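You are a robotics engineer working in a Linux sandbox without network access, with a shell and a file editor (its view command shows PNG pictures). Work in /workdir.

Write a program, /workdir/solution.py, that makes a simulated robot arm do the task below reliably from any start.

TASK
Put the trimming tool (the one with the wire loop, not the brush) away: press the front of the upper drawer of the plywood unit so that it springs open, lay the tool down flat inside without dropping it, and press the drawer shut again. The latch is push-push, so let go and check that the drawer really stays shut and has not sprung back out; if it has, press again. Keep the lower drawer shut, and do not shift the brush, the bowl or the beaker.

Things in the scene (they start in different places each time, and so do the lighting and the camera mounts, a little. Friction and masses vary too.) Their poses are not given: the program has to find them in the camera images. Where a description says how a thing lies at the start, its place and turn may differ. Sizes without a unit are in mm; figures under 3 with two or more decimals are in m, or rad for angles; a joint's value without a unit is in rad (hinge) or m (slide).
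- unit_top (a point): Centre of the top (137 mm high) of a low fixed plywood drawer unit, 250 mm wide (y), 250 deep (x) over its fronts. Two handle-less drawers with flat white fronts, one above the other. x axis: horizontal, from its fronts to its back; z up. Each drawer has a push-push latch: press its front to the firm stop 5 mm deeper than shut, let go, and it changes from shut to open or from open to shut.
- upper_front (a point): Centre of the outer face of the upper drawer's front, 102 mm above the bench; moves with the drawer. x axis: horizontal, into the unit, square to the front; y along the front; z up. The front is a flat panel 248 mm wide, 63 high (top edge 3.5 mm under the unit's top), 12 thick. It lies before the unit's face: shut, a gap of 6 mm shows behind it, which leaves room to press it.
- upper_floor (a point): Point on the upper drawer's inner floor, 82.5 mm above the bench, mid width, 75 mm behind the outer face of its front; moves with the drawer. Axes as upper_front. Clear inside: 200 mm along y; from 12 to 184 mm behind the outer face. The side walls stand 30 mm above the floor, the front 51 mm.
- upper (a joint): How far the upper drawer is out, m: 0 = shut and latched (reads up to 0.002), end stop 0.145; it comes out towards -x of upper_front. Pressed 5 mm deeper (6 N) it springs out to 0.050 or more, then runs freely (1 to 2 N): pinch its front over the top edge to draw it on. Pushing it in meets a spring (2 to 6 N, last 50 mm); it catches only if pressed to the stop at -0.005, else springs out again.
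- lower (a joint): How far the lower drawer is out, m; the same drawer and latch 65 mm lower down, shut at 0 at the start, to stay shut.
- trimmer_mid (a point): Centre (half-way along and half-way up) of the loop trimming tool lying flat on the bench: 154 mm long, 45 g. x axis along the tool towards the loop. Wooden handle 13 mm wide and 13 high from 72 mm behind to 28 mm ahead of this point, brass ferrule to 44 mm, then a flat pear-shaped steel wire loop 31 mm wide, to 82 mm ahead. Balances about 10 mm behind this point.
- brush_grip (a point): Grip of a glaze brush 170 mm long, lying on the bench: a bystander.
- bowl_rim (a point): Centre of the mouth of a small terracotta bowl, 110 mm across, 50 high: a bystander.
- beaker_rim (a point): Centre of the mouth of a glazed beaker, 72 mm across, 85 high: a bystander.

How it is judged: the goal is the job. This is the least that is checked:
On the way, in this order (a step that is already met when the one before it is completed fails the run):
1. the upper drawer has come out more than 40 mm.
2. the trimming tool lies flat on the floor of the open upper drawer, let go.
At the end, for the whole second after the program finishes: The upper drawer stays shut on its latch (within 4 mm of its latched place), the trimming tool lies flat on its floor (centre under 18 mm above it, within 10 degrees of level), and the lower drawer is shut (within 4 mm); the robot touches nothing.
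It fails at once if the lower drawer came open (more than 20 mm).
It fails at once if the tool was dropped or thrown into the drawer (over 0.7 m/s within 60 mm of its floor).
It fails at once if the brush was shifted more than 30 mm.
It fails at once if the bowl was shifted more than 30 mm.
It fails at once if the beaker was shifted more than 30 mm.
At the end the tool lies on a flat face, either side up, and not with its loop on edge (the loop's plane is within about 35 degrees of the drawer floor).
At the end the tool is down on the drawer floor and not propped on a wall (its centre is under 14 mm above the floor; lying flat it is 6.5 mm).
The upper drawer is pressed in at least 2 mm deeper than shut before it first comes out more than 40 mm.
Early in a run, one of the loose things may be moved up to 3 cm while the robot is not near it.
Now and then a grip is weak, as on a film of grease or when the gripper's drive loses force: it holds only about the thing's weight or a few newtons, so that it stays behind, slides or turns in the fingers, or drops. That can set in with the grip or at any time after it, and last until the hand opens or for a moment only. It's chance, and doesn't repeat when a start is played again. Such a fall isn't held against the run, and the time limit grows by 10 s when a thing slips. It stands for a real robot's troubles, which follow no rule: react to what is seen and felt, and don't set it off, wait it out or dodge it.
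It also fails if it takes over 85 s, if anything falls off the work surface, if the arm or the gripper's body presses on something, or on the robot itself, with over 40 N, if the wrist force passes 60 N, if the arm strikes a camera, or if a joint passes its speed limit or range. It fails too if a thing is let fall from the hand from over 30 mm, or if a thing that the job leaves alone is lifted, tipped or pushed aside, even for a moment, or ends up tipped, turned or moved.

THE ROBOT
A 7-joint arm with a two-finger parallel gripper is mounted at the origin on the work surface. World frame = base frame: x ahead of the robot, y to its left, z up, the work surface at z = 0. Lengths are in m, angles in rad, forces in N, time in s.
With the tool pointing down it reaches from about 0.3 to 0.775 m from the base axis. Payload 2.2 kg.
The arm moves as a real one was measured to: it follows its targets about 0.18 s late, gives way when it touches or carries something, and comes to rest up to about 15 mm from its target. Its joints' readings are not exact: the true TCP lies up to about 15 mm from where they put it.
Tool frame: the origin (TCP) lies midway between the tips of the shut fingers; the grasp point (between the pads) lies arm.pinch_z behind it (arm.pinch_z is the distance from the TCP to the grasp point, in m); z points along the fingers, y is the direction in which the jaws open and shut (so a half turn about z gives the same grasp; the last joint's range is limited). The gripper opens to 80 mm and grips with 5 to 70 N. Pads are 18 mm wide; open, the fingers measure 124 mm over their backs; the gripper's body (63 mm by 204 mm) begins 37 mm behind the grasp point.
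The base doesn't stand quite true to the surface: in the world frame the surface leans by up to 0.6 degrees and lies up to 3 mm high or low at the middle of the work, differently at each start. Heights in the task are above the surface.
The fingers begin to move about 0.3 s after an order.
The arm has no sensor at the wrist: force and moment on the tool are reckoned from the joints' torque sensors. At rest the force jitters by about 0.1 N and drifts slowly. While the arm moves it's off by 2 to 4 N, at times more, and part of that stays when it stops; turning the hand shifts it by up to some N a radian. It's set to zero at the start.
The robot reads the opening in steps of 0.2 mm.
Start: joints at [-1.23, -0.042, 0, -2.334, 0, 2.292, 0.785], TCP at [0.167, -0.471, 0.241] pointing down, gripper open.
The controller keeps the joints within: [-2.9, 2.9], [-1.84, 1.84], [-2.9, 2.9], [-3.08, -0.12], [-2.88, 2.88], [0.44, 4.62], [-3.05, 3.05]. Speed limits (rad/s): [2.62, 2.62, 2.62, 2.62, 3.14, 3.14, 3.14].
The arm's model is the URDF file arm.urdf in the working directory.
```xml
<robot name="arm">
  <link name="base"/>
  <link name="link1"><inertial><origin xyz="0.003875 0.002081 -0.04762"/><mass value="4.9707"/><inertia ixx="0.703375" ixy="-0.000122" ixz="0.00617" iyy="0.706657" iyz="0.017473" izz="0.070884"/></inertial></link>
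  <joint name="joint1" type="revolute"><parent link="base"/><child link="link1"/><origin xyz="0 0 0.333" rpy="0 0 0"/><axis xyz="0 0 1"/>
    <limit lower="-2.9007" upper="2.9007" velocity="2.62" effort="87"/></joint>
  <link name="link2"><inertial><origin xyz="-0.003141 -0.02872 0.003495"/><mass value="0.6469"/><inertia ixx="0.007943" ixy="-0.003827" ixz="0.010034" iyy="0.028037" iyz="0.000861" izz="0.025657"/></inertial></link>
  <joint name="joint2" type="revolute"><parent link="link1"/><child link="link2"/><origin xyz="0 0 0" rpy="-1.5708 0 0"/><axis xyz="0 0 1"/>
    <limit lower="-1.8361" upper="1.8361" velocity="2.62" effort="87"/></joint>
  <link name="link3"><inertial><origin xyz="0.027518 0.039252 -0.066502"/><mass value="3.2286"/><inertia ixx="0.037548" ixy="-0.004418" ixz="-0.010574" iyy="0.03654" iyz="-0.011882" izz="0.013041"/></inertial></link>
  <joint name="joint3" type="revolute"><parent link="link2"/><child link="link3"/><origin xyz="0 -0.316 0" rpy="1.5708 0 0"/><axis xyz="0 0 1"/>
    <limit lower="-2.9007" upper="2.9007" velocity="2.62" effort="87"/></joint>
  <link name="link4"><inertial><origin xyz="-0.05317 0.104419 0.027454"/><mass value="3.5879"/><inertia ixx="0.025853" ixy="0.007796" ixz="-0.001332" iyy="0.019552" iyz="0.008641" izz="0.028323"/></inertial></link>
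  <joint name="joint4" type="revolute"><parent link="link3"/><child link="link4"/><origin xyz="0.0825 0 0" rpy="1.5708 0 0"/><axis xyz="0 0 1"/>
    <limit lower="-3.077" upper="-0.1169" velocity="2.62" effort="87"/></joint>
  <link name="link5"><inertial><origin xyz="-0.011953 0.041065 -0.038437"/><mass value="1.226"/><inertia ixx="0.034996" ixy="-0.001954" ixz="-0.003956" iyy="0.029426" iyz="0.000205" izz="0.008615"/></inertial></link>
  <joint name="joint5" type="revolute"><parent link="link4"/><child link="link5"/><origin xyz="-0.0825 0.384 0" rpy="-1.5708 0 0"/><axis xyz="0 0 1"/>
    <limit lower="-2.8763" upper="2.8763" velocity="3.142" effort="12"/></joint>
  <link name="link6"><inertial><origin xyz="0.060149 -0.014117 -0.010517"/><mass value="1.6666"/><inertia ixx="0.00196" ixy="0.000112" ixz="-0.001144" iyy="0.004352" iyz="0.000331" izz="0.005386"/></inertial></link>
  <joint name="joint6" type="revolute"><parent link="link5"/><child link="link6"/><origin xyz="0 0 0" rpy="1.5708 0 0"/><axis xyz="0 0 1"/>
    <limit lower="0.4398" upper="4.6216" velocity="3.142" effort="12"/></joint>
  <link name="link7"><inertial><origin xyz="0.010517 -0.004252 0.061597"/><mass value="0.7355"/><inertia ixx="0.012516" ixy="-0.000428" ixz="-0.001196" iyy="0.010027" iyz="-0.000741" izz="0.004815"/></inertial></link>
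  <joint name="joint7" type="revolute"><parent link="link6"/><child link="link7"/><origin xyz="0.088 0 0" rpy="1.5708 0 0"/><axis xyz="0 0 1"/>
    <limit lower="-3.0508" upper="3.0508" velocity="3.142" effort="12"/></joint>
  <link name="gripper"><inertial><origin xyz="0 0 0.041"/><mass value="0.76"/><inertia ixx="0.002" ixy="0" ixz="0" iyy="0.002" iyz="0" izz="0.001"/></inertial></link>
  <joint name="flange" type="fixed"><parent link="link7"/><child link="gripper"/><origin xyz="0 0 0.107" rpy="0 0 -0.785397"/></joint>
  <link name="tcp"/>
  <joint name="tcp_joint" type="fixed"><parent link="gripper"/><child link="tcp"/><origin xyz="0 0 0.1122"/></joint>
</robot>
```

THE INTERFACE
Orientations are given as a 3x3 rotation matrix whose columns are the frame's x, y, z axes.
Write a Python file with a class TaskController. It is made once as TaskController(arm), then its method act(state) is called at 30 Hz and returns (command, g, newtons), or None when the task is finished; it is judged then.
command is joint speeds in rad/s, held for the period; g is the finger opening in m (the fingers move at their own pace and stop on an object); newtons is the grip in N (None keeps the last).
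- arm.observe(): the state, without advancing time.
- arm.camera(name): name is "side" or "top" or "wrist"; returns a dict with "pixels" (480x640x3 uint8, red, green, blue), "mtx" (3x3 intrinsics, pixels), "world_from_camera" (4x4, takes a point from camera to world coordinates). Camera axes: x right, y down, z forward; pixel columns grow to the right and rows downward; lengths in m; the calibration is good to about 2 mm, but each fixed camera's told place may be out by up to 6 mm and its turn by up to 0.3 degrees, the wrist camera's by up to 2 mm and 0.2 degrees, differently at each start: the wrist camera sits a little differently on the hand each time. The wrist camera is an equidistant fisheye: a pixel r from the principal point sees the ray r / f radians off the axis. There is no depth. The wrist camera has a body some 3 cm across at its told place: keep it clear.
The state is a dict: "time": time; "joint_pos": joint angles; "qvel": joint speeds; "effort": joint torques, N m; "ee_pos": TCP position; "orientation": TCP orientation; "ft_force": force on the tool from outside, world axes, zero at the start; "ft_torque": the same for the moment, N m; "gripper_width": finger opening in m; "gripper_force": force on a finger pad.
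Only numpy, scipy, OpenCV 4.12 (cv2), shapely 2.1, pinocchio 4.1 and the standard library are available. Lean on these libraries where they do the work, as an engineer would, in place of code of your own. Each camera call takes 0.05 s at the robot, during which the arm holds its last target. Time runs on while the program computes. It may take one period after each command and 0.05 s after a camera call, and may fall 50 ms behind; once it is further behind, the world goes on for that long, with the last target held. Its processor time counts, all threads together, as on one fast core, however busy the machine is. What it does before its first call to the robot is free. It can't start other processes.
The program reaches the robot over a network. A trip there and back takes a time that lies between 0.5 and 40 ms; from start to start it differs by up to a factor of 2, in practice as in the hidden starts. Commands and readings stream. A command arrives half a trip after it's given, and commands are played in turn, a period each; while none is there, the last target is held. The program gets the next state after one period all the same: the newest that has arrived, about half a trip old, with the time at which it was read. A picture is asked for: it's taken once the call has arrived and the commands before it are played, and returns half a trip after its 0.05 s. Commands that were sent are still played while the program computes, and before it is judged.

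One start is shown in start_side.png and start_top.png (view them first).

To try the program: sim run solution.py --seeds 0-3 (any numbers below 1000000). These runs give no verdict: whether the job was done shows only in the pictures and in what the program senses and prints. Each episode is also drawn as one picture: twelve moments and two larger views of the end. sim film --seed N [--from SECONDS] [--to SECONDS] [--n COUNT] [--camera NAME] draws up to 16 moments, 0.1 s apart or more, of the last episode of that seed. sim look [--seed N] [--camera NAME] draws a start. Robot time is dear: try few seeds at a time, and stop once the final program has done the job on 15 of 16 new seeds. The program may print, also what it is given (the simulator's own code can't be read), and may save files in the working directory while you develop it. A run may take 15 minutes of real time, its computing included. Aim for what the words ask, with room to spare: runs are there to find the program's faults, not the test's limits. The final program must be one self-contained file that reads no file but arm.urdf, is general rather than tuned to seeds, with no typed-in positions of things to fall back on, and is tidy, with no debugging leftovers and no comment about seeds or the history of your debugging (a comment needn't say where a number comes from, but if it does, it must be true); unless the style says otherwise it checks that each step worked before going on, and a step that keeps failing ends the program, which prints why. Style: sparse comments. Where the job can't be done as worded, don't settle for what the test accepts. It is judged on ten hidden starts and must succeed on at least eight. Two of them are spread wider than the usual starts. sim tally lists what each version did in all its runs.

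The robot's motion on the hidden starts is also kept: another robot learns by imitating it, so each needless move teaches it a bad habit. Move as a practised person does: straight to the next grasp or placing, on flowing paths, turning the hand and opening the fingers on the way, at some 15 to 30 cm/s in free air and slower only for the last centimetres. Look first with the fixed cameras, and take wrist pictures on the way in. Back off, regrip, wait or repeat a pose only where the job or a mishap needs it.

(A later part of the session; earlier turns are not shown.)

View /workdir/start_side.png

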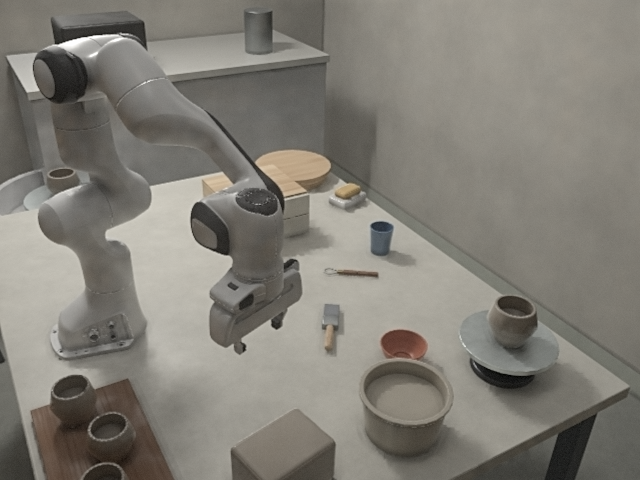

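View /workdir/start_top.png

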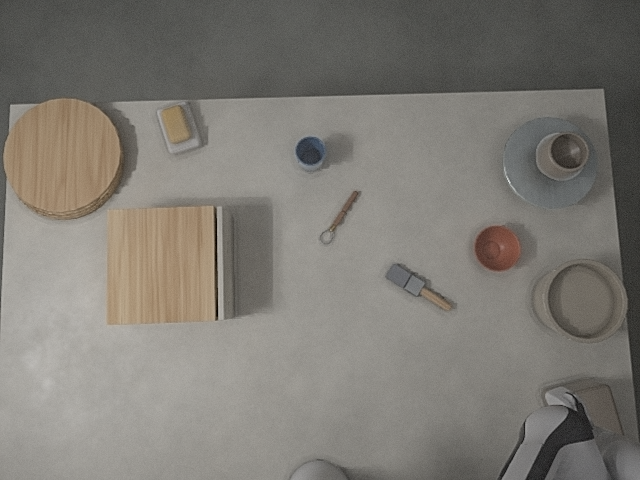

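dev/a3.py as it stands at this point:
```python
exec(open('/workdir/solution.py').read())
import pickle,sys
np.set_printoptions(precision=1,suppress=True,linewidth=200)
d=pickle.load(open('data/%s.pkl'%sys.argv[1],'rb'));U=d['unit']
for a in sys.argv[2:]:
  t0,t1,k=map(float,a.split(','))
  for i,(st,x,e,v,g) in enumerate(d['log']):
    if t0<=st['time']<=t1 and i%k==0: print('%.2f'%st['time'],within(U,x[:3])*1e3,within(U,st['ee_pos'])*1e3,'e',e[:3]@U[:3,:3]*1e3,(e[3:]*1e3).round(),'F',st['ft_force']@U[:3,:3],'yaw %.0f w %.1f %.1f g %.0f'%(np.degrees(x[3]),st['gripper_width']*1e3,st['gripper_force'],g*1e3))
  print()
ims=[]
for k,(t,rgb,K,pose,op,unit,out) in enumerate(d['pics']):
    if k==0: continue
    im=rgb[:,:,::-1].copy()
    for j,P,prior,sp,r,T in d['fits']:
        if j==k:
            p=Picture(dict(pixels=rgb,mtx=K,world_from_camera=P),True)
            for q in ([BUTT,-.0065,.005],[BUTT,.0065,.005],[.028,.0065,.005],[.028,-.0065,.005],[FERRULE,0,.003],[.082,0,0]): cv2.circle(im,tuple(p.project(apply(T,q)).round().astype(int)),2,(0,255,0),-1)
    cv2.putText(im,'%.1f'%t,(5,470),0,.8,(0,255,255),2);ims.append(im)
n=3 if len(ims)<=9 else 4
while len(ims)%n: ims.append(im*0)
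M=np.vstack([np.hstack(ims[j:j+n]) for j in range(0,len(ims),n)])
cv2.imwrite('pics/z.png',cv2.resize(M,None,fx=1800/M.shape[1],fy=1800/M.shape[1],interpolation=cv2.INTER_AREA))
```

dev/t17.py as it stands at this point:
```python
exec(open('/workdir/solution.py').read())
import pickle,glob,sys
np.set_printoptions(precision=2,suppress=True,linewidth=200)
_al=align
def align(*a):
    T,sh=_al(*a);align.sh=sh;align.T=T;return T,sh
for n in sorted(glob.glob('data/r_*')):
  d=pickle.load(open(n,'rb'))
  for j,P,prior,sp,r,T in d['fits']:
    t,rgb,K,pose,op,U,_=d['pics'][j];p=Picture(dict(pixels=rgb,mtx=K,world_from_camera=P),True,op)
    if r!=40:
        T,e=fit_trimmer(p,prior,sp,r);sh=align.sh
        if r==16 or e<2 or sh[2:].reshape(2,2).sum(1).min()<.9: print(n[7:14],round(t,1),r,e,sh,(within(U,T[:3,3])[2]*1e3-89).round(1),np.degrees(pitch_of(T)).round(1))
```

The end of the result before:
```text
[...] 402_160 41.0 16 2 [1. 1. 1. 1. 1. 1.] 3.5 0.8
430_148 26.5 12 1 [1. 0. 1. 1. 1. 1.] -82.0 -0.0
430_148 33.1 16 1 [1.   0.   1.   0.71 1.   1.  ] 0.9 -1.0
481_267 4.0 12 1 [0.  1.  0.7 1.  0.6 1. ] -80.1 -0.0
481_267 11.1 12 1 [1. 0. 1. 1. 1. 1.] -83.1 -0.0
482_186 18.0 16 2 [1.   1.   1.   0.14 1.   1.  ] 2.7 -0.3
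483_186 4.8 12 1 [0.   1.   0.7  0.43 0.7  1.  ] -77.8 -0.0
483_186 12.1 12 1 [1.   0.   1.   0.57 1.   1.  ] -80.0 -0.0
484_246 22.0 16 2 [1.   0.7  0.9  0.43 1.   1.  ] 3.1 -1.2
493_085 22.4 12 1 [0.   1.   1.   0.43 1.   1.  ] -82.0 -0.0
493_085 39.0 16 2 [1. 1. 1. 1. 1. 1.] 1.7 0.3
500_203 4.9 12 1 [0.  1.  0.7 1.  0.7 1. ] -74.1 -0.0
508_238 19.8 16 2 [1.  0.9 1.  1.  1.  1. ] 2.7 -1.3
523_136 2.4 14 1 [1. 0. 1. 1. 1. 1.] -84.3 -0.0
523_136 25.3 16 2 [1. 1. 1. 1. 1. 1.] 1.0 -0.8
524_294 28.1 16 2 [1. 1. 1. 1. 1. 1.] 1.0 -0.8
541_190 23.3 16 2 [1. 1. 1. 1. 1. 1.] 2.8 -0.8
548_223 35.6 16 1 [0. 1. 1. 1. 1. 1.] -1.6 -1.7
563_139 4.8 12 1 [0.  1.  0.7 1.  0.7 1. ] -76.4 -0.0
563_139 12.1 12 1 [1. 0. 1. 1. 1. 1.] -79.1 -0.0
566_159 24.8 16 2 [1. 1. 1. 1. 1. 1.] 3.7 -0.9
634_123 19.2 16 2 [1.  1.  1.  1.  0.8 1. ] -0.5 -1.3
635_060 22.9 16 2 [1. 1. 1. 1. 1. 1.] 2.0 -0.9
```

```bash
cd /workdir && sim run solution.py --seeds 210-213
```

```text
seed 210: ran (23.72 s, 0.09 s of it while the program computed)
  peaks (forces smoothed over 0.04 s; joint_speed as a share of its limit): {'wrist_N': 15.41, 'joint_speed': 0.51}
  printed:
    22.3 s: the tool is put away and the drawer stays shut
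seed 211: ran (23.42 s, 0.07 s of it while the program computed)
  peaks (forces smoothed over 0.04 s; joint_speed as a share of its limit): {'wrist_N': 15.09, 'joint_speed': 0.65}
  printed:
    22.0 s: the tool is put away and the drawer stays shut
seed 212: ran (37.54 s, 0.07 s of it while the program computed)
  peaks (forces smoothed over 0.04 s; joint_speed as a share of its limit): {'wrist_N': 15.76, 'joint_speed': 0.27}
  printed:
    21.4 s: the drawer has sprung back out; pressing again
    26.6 s: the drawer has sprung back out; pressing again
    31.2 s: the drawer has sprung back out; pressing again
    35.8 s: the drawer has sprung back out; pressing again
    Stopped: the drawer does not stay shut
seed 213: ran (22.19 s, 0.1 s of it while the program computed)
  peaks (forces smoothed over 0.04 s; joint_speed as a share of its limit): {'wrist_N': 14.42, 'joint_speed': 0.49}
  printed:
    20.8 s: the tool is put away and the drawer stays shut
seed 210 drawn, picture: /workdir/pics/film_67_210.png
seed 211 drawn, picture: /workdir/pics/film_67_211.png
seed 212 drawn, picture: /workdir/pics/film_67_212.png
seed 213 drawn, picture: /workdir/pics/film_67_213.png
4 run
```

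View /workdir/pics/film_67_212.png

```bash
cd /workdir && sim film --seed 212 --from 16.5 --to 27 --n 16 --camera wrist
```

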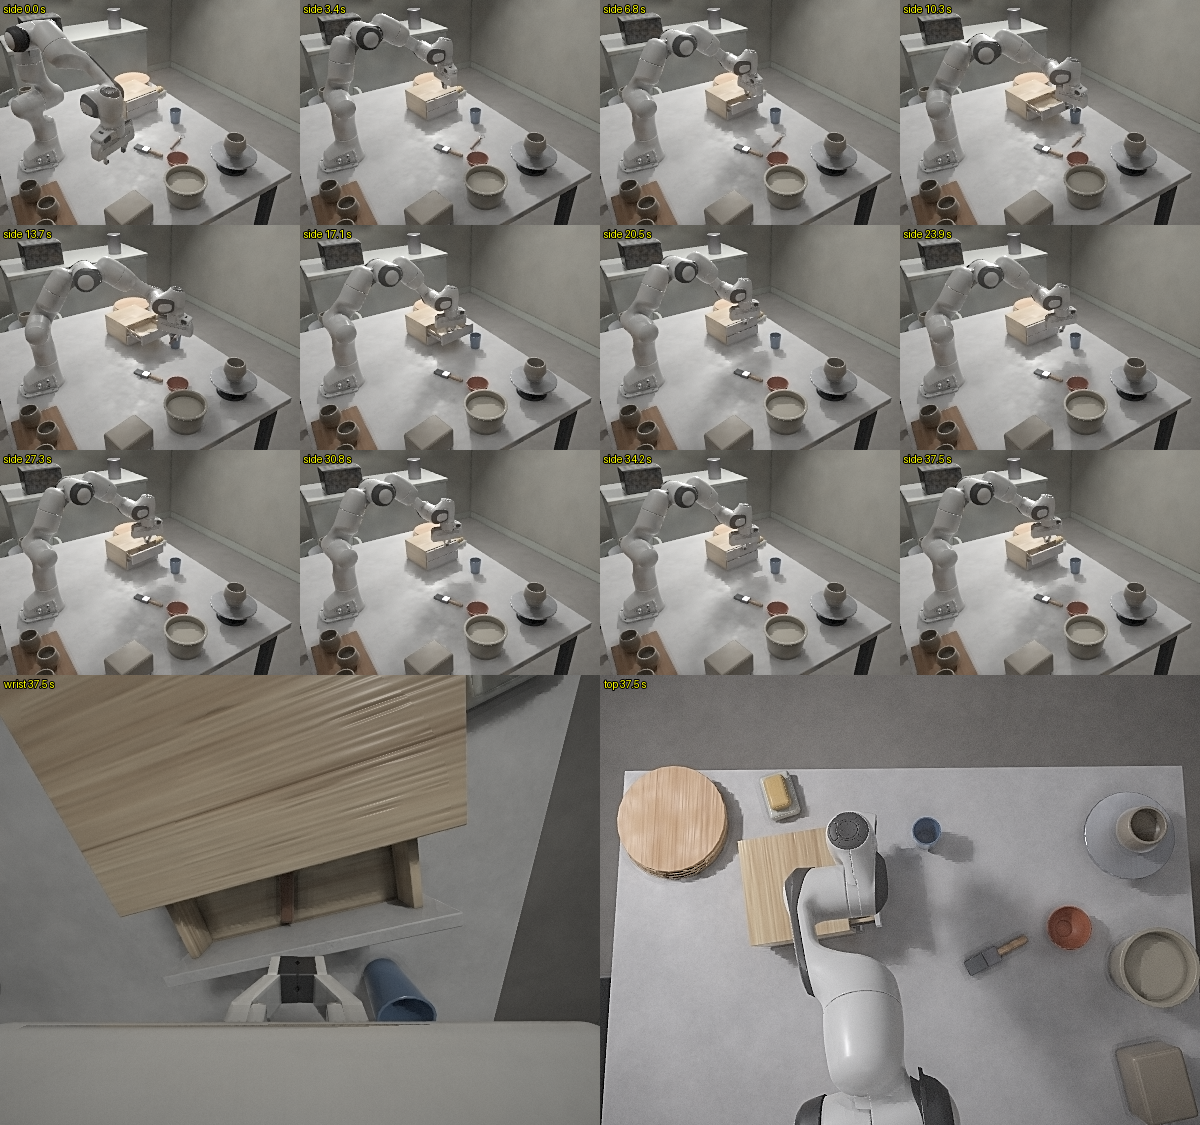

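```text
picture: /workdir/pics/part_1_212.png
```

View /workdir/pics/part_1_212.png

```bash
cd /workdir && sim run dev/dbg.py --seeds 212 | cut -c1-160
```

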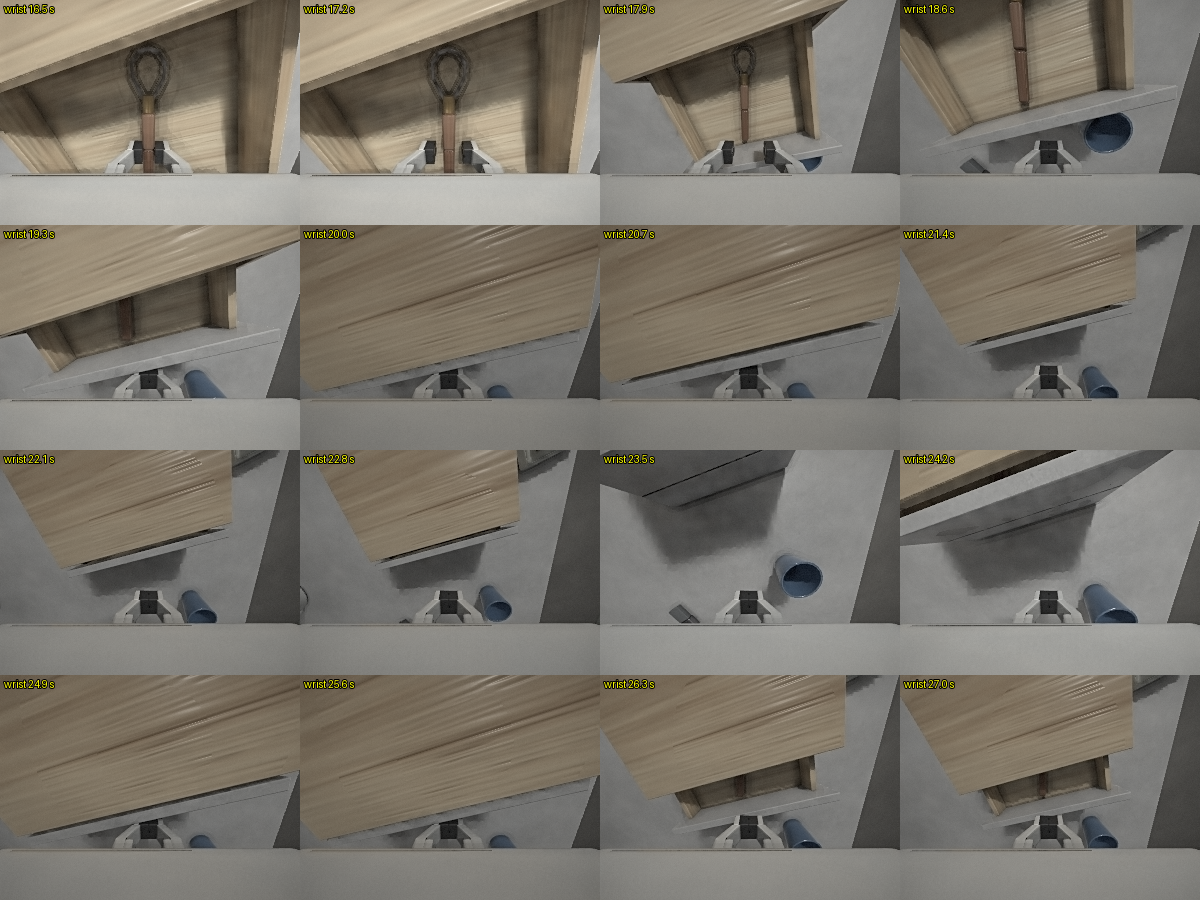

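```text
seed 212: ran (37.47 s, 0.07 s of it while the program computed)
  peaks (forces smoothed over 0.04 s; joint_speed as a share of its limit): {'wrist_N': 15.17, 'joint_speed': 0.27}
  printed:
    3.34 unit [634.2 116.4   0.   98.5  -0. ] [643.8 115.6   8.9 100.    0.4]
    5.22 feel True at [-10.3  -0.6 118.6] F [12.7 -2.2 -2.7]
    6.22 survey [17.1  9.6  0.  -0.1  0. ] {'beaker': 3, 'bowl': 1, 'brush': 1}
    6.22 drawer 0.049999999999999864
    8.73 feel True at [-139.5    4.3  119. ] F [-5.4 -4.5  0.7]
    9.00 survey [0.7 0.3 0.  0.  0. ] {'beaker': 0, 'bowl': 1, 'brush': 1}
    9.18 pick [-10.    1.    0.   26.9] room 92 out 145
    10.42 fit_trimmer [ 649.  -261.2   15.4   28.1   -0. ] -> [ 650.8 -260.6   13.7   27.6   -0. ] 1
    11.13 fit_trimmer [ 650.8 -260.6   13.7   27.6   -0. ] -> [ 650.8 -260.6   13.7   27.6   -0. ] 0
    12.52 gripped [ 644.2 -267.9   13.5] 0.012874 [-2.2  2.6 -3.4]
    14.25 fit_trimmer [10.   0.   3.5  0.  -0. ] -> [13.4  1.4  3.6  0.3 -1.5] 1
    16.67 feel True at [-64.    0.9  85.5] F [ 0.6 -1.3 -2.8]
    17.60 fit_trimmer [654.2  64.8  98.1  84.   -0. ] -> [655.2  62.4 103.3  83.7   1. ] 2
    20.08 feel True at [ -5.   -5.8 118.8] F [12.3  4.8  0.5]
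    21.38 drawer None
    22.07 drawer 0.145
    22.1 s: the drawer has sprung back out; pressing again
    22.45 drawer 0.145
    25.29 feel True at [ -4.7  -0.6 117.7] F [12.1 -1.5 -1.8]
    26.62 drawer 0.145
    26.6 s: the drawer has sprung back out; pressing again
    27.00 drawer 0.145
    29.81 feel True at [ -4.7  -3.1 119.1] F [12.3  0.3 -1.8]
    31.14 drawer 0.145
    31.1 s: the drawer has sprung back out; pressing again
    31.52 drawer 0.145
    34.36 feel True at [ -4.7  -0.5 117.5] F [12.3 -0.7 -1.3]
    35.69 drawer 0.145
    35.7 s: the drawer has sprung back out; pressing again
    36.08 drawer 0.145
    Stopped: the drawer does not stay shut
    slow [(0.0, 0.13)]
    saved r_634_116
seed 212 drawn, picture: /workdir/pics/film_68_212.png
1 run
```

```bash
cd /workdir && python dev/a3.py r_634_116 11.2,12.7,3 | cut -c1-200; python dev/t17.py | grep 634_116
cat > dev/t18.py <<'E'
exec(open('/workdir/solution.py').read())
import pickle,glob
np.set_printoptions(precision=0,suppress=True,linewidth=250)
for n in sorted(glob.glob('data/r_*')):
  d=pickle.load(open(n,'rb'));F={f[0] for f in d['fits']}
  for j,(t,rgb,K,pose,op,U,out) in enumerate(d['pics']):
    if j<2 or j in F or op>.005: continue
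    p=Picture(dict(pixels=rgb,mtx=K,world_from_camera=pose),True,op)
    if within(U,pose[:3,3])[2]>.32: continue
    xs, ys = np.arange(-TRAVEL - 0.02, 0.045, 0.001), np.arange(-0.09, 0.091, 0.005)
    uv = p.grid(U @ frame(FRONT_TOP * UP), xs, ys)
    warm = np.ma.masked_array(warmth(p.at(uv)), ~p.sees(uv))
    row=np.ma.median(warm,1).filled(np.nan);m=measure_drawer(p,U)
    print(n[7:14],'%4.1f'%t,'None' if m is None else '%4.0f'%(m*1e3),' '.join('   .' if np.isnan(v) else '%4.0f'%(v*1e3) for v in row[3::7]))
E
python dev/t18.py
```

View /workdir/pics/z.png

```text
11.28 [-373.2   68.    32.9] [-374.2   71.5   52.6] e [ 0.9 -3.9 12.1] [-2. -5.  2.] F [-0.4  2.1 -1.1] yaw 28 w 34.1 0.0 g 34
11.38 [-373.2   68.    21.2] [-372.2   71.1   40.7] e [-1.2 -3.3  8.6] [-4. -7.  1.] F [ 0.5  3.2 -1.6] yaw 28 w 34.1 0.0 g 34
11.48 [-373.1   68.    13.3] [-372.    69.2   33. ] e [-1.3 -1.3  2.4] [-4. -2. -0.] F [0.3 3.3 0. ] yaw 28 w 34.1 0.0 g 34
11.58 [-373.1   68.     9.1] [-372.8   67.8   25.7] e [-0.4  0.2 -2.2] [-2.  3. -1.] F [-0.3  3.  -0.6] yaw 28 w 34.1 0.0 g 34
11.68 [-373.1   68.     4.9] [-373.    67.5   19.1] e [-0.2  0.5 -3.8] [-1.  4. -0.] F [ 0.7  3.1 -0.9] yaw 28 w 34.1 0.0 g 34
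11.78 [-373.    68.     1.4] [-372.6   68.    13.2] e [-0.5 -0.  -3.1] [-2.  2. -0.] F [ 0.5  3.4 -0.1] yaw 28 w 34.1 0.0 g 34
11.88 [-373.    68.    -0.6] [-372.1   68.7    7.3] e [-0.9 -0.7 -1.6] [-3.  0. -0.] F [0.4 3.3 0.1] yaw 28 w 34.1 0.0 g 0
11.98 [-373.    68.    -0.9] [-372.1   68.7    2.7] e [-1.  -0.7 -0.6] [-3.  0. -0.] F [ 8.7 15.6 25.5] yaw 28 w 33.9 15.3 g 0
12.08 [-373.    68.    -0.9] [-372.8   67.7    3.6] e [-0.2  0.3 -3.7] [-2.  3. -0.] F [0.9 2.  0.1] yaw 28 w 34.1 0.0 g 0
12.18 [-373.    68.    -0.9] [-372.9   67.6    2.8] e [-0.1  0.5 -3.6] [-2.  3. -0.] F [1.5 5.  6.9] yaw 28 w 33.9 4.2 g 0
12.28 [-373.    68.    -0.9] [-373.8   67.2    2.7] e [ 0.7  0.8 -3.6] [-1.  5.  0.] F [-0.3  1.6  1. ] yaw 28 w 27.2 1.0 g 0
12.38 [-373.    68.    -0.9] [-375.3   66.5    2.5] e [ 2.3  1.5 -3.4] [1. 9. 2.] F [-1.2  1.3  1.6] yaw 28 w 17.4 1.3 g 0
12.48 [-373.    68.    -0.9] [-376.    66.3    2.4] e [ 3.   1.7 -3.3] [ 1. 10.  3.] F [0.5 2.9 2.5] yaw 28 w 12.9 25.1 g 0
12.58 [-373.    68.     3.7] [-376.    66.3    2.4] e [ 3.   1.7 -3.3] [ 1. 10.  3.] F [1.  2.9 3.2] yaw 28 w 12.9 25.2 g 0
12.68 [-373.1   68.    16.4] [-376.1   66.3    2.5] e [ 3.   1.8 -3.2] [ 1. 11.  3.] F [ 0.8  2.1 -0.2] yaw 28 w 12.9 25.0 g 0

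634_116 10.4 14 1 [0.  1.  0.9 1.  1.  1. ] -86.4 -0.0
634_116 11.1 12 0 [1.   0.   0.3  0.   0.4  0.29] -86.4 -0.0
634_116 17.6 16 2 [1.   0.9  1.   1.   1.   0.71] 5.1 1.0
402_160  6.8   50   13   13   14   14   14   15   16   18   18   18   18   16   17   18   22   24   17   13   84   75   76   79   87   83   90   98   86   79   73   73
402_160 19.6   53   13   14   14   14   14   14   14   15   29   17   17   17   18   16   16   16   14   14   78   79   73   74   80   85   85   87   93   78   77   77
402_160 44.8    0    .    .    .   12   12   14   14   13   14   14   14   14   14   14   14   15   16   16   14   15   14   17   18   17   13   70   81   80   81   76
430_148  5.9   51    6    6    6    6    6    6    7    7    8    9    9    8    7    8   10   11    6    6   79   81   94   85   96   94   94  100   79   70   70   82
430_148 37.0    0    .    .    6    6    6    6    7    7    7    8    7    7    9   10   12   11   12   11   11   12   12   12   14   13    6   51   69   72   68   69
477_267  7.3   48    6    6    6    5    5    5    5    6    6    7    9   10    9    7    7    8    8    5   69   77   74   77   84   87   87   89   79   77   80   84
477_267 23.0    0    6    5    5    5    5    6    6    6    6    6    5    5    6    6    6    6    6    4    7    6    9    6    6    6    4    6   59   72   75   75
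482_186  6.4   52    7    6    7    7    8    9   10    9    8    8    8   10   13   13   14   10    6    6   81   78   83   90   87   84   85   94   85   79   80   81
482_186 22.2    0    .    .    .    6    7    7    7    7    7    7    7    7    7    7    8    8    8    7    7   10   10   10   11    8    6   60   85   84   86   86
484_246  6.4   52    9    9    9    9    9   10   10   11   12   17   17   15   12   13   11   12   10    9   80   90   89   88   83   84   89  105  100   84   83   87
484_246 25.8    0    .    .    .   11   11   12   12   11   10   10   10   10   10   10   10   11   11   11   11   12   11   10   10   11    9   31   85   86   90   94
493_085  5.7   49   21   21   21   20   21   21   22   22   22   22   24   23   24   25   25   28   27   20   87   86   92   87   99  100  107  110   88   57   58   75
493_085 20.8   51   21   21   22   21   22   22   23   23   25   24   26   29   34   33   29   28   19   19   87   92   89   90  101  113  108  115   85   61   54   57
493_085 42.7    0    .    .    .   21   21   20   21   21   21   21   22   21   22   21   22   21   21   22   22   22   22   22   22   22   20   73   74   76   79   79
508_238  5.7    0    9    9    9    9    9    9    9    9    9    9   10   11   11   12    9   10    9    7   10   13   12   14   12   12    9   25   81   87   84   84
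508_238  8.4   52    9    9   10   10    9    9    9    9   11   13   15   14   14   14   12   12    8    9   78   82   81   89   93   99   98  103   94   86   85   84
508_238 23.0   55    .    .   10   10   10   10   10   10   10    8    8    9    9    9   10   10    8   14   16   20   56   84   83   85   88   83   90   84   88   83
508_238 23.4   55    .    .   10   10   10   10   10   10   10   10    8    8    9    9   10   11    8   14   16   20   57   84   83   86   86   84   92   84   87   83
508_238 27.1    0    .    .    .   10    9   10   11    9    9    9    8    8    8    8    8    9    9    9   10   11   11   10   10   11    8   43   89   82   87   84
515_151  6.1   53   22   22   21   21   21   22   22   22   23   23   24   24   25   25   26   29   21   23   81   79   87   92   90   94   98  105  101   73   72   77
515_151 21.1    0   21   21   21   21   21   21   21   21   21   23   23   24   25   25   25   25   26   26   31   29   33   33   34   35   22   68   75   74   70   71
523_136 10.3    0   13   13   14   15   14   15   15   16   17   19   20   23   21   19   24   25   23   24   26   25   25   25   26   26   14   12   83   78   75   78
523_136 14.2   51   13   14   15   14   15   14   15   16   17   17   16   16   17   19   20   22   13   12   83   83   93   89   91   87   98  108  101   80   81   83
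523_136 29.2    0   13   13   13   14   14   14   14   14   14   14   15   16   16   17   17   19   17   22   22   24   24   25   25   22   13   13   94   77   89   83
524_294  6.7   52    7    7    7    8    7   10   12   10   10   10    8    8    8    8    9   10    6    6   75   78   76   76   86   86   83   89   85   66   65   64
524_294 31.9    0    .    .    .  -62    5    6    7    6    7    7    6    7    7    7    8    9    9    7    7    7    7    7    7    7    6   53   74   74   79   73
541_190  8.3    0   12   13   13   13   15   19   22   23   21   21   20   18   17   16   25   27   27   27   26   25   25   25   23   24   22   12   58   96   82   85
541_190 11.4   55   13   13   13   14   13   13   14   15   18   19   22   23   25   25   27   23   10   54   88   84   82   96   95  100  104   87   83   92   87   90
541_190 27.2    0    .    .    .   13   13   12   13   13   13   13   13   12   12   12   12   13   13   14   14   20   20   18   18   19   12   18   88   92   88   93
542_258  6.7   51   16   16   16   16   16   17   18   21   21   21   21   20   20   18   20   21   15   15   69   71   72   80   81   72   77   91   98   87   80   84
542_258 25.9    0   16   16   16   15   15   15   16   16   17   18   18   18   18   18   16   17   16   17   17   19   23   24   24   24   15   37   95   84   79   84
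548_223  6.4   50   11   11   11   10   11   10   10   11   14   14   15   17   15   15   16   16   11   10   83   80   82   95   95  101  103  112   98   79   74   82
548_223 17.8   52   11   11   11   11   12   13   13   14   15   15   15   15   19   18   18   13    9   10   87   88   94   99  106  110  107  123   95   92   74   72
548_223 39.5    0   10   10   10   10   10   10   11   11   12   12   13   12   12   11   11   10    9   16   15   16   16   18   16   16    9   14   83   89   89  104
566_159  6.1   50   12   12   13   13   13   14   14   15   15   15   15   15   18   18   19   19   17   11   77   81   72   88   84   72   78   87   85   71   76   74
566_159 28.6    0    .    .    .   13   13   13   12   12   13   13   13   13   13   12   13   12   13   12   13   13   13   14   14   15   11   43   72   85   83   78
566_252  6.6   53    9    9    9    9    9    9    9    9    9   11   13   12   13   11   11   10    9   12   67   68   78   78   85   87   87   86   73   78   71   82
566_252 22.6    0   10   11    9   10    9    9    9    8    9    9   10    9    9    9    9    9   10    9   12   11   11   10    9   12    9   56   64   70   66   76
634_116  6.2   50    5    5    5    5    5    6    5    4    6    6    5    6    6   10   10    5    4    4   76   75   75   72   80   87   89   95   85   75   78   78
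634_116 21.4 None    .    .    .    . -137 -128  -79  -92  -83  -77  -74  -10    0    0    2    2    5    5    7    5    8    8    8    7    4   66   76   79   78   78
634_116 22.1  145 -124 -126 -129 -133 -134  -79  -86  -83  -75  -54    0    0    0    2    2    3    6    7    5    7    8    8    8    4    4   70   78   77   76   74
634_116 22.4  145 -127 -126 -126 -129 -144  -76  -88  -82  -74  -33   -3    0    0    2    2    5    5    7    5    8    8    8    8    5    4   69   78   78   77   74
634_116 26.6  145    .    .    . -127 -135 -135  -81  -94  -93  -87  -76  -13   -1    2    2    4    4    9   11   14   73   73   70   74   70   70   76   78   77   78
634_116 27.0  145    .    .    . -133 -135 -137  -75  -90  -92  -86  -74  -13    1    1    2    4    4    9   11   14   73   73   71   75   71   69   76   79   78   79
634_116 31.1  145    .    .    .    . -140 -125  -83  -89  -79  -78  -72  -14    0    0    0    2    2    5    6    8    8    8    8    7    4   67   76   79   77   79
634_116 31.5  145    .    .    .    . -144 -127  -76  -89  -81  -73  -71  -10    0    1    0    2    3    3    5    8    8    8    8    7    4   70   76   79   77   79
634_116 35.7  145    .    .    . -134 -139 -130  -74  -90  -92  -87  -75  -13    0    0    2    4    4    9   12   14   75   73   72   75   70   67   76   78   77   79
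634_116 36.1  145    .    .    . -134 -135 -132  -71  -90  -90  -86  -74  -13    0    1    2    4    4    9   12   14   76   73   71   75   70   69   76   79   78   80
634_123  6.3   50   10   10   10   11   11   12   11    9   10   10   10   11   13   12   12   10   12    6   85   82   90   98   87   95   99   99   83   82   77   77
634_123 23.2    0    .    .    .    .    .    .    .   10    9    9    9   10   10    9    9    9   10   11    9   10   10   10   10   10   10   10   83   80   74   76
635_060  8.1    4    7    7    8    9   10   10   10    7    8    9    7    7    7    7    7    8    8   10   11    8   11   11   11    7   11  101  100   89   93  105
635_060 11.1   53    6    6    7    7    7    7   10   10   10   10   10   11    9   11   11    8    7    7   87   84   81   84   84   84   89  118  104   90   95  100
635_060 26.8    0    .    .    .    7    7    7    7    7    7    7    7    7    7    8    8    9    9    9    7    8    7    7    7    7    6   14   96   92   97  105
```

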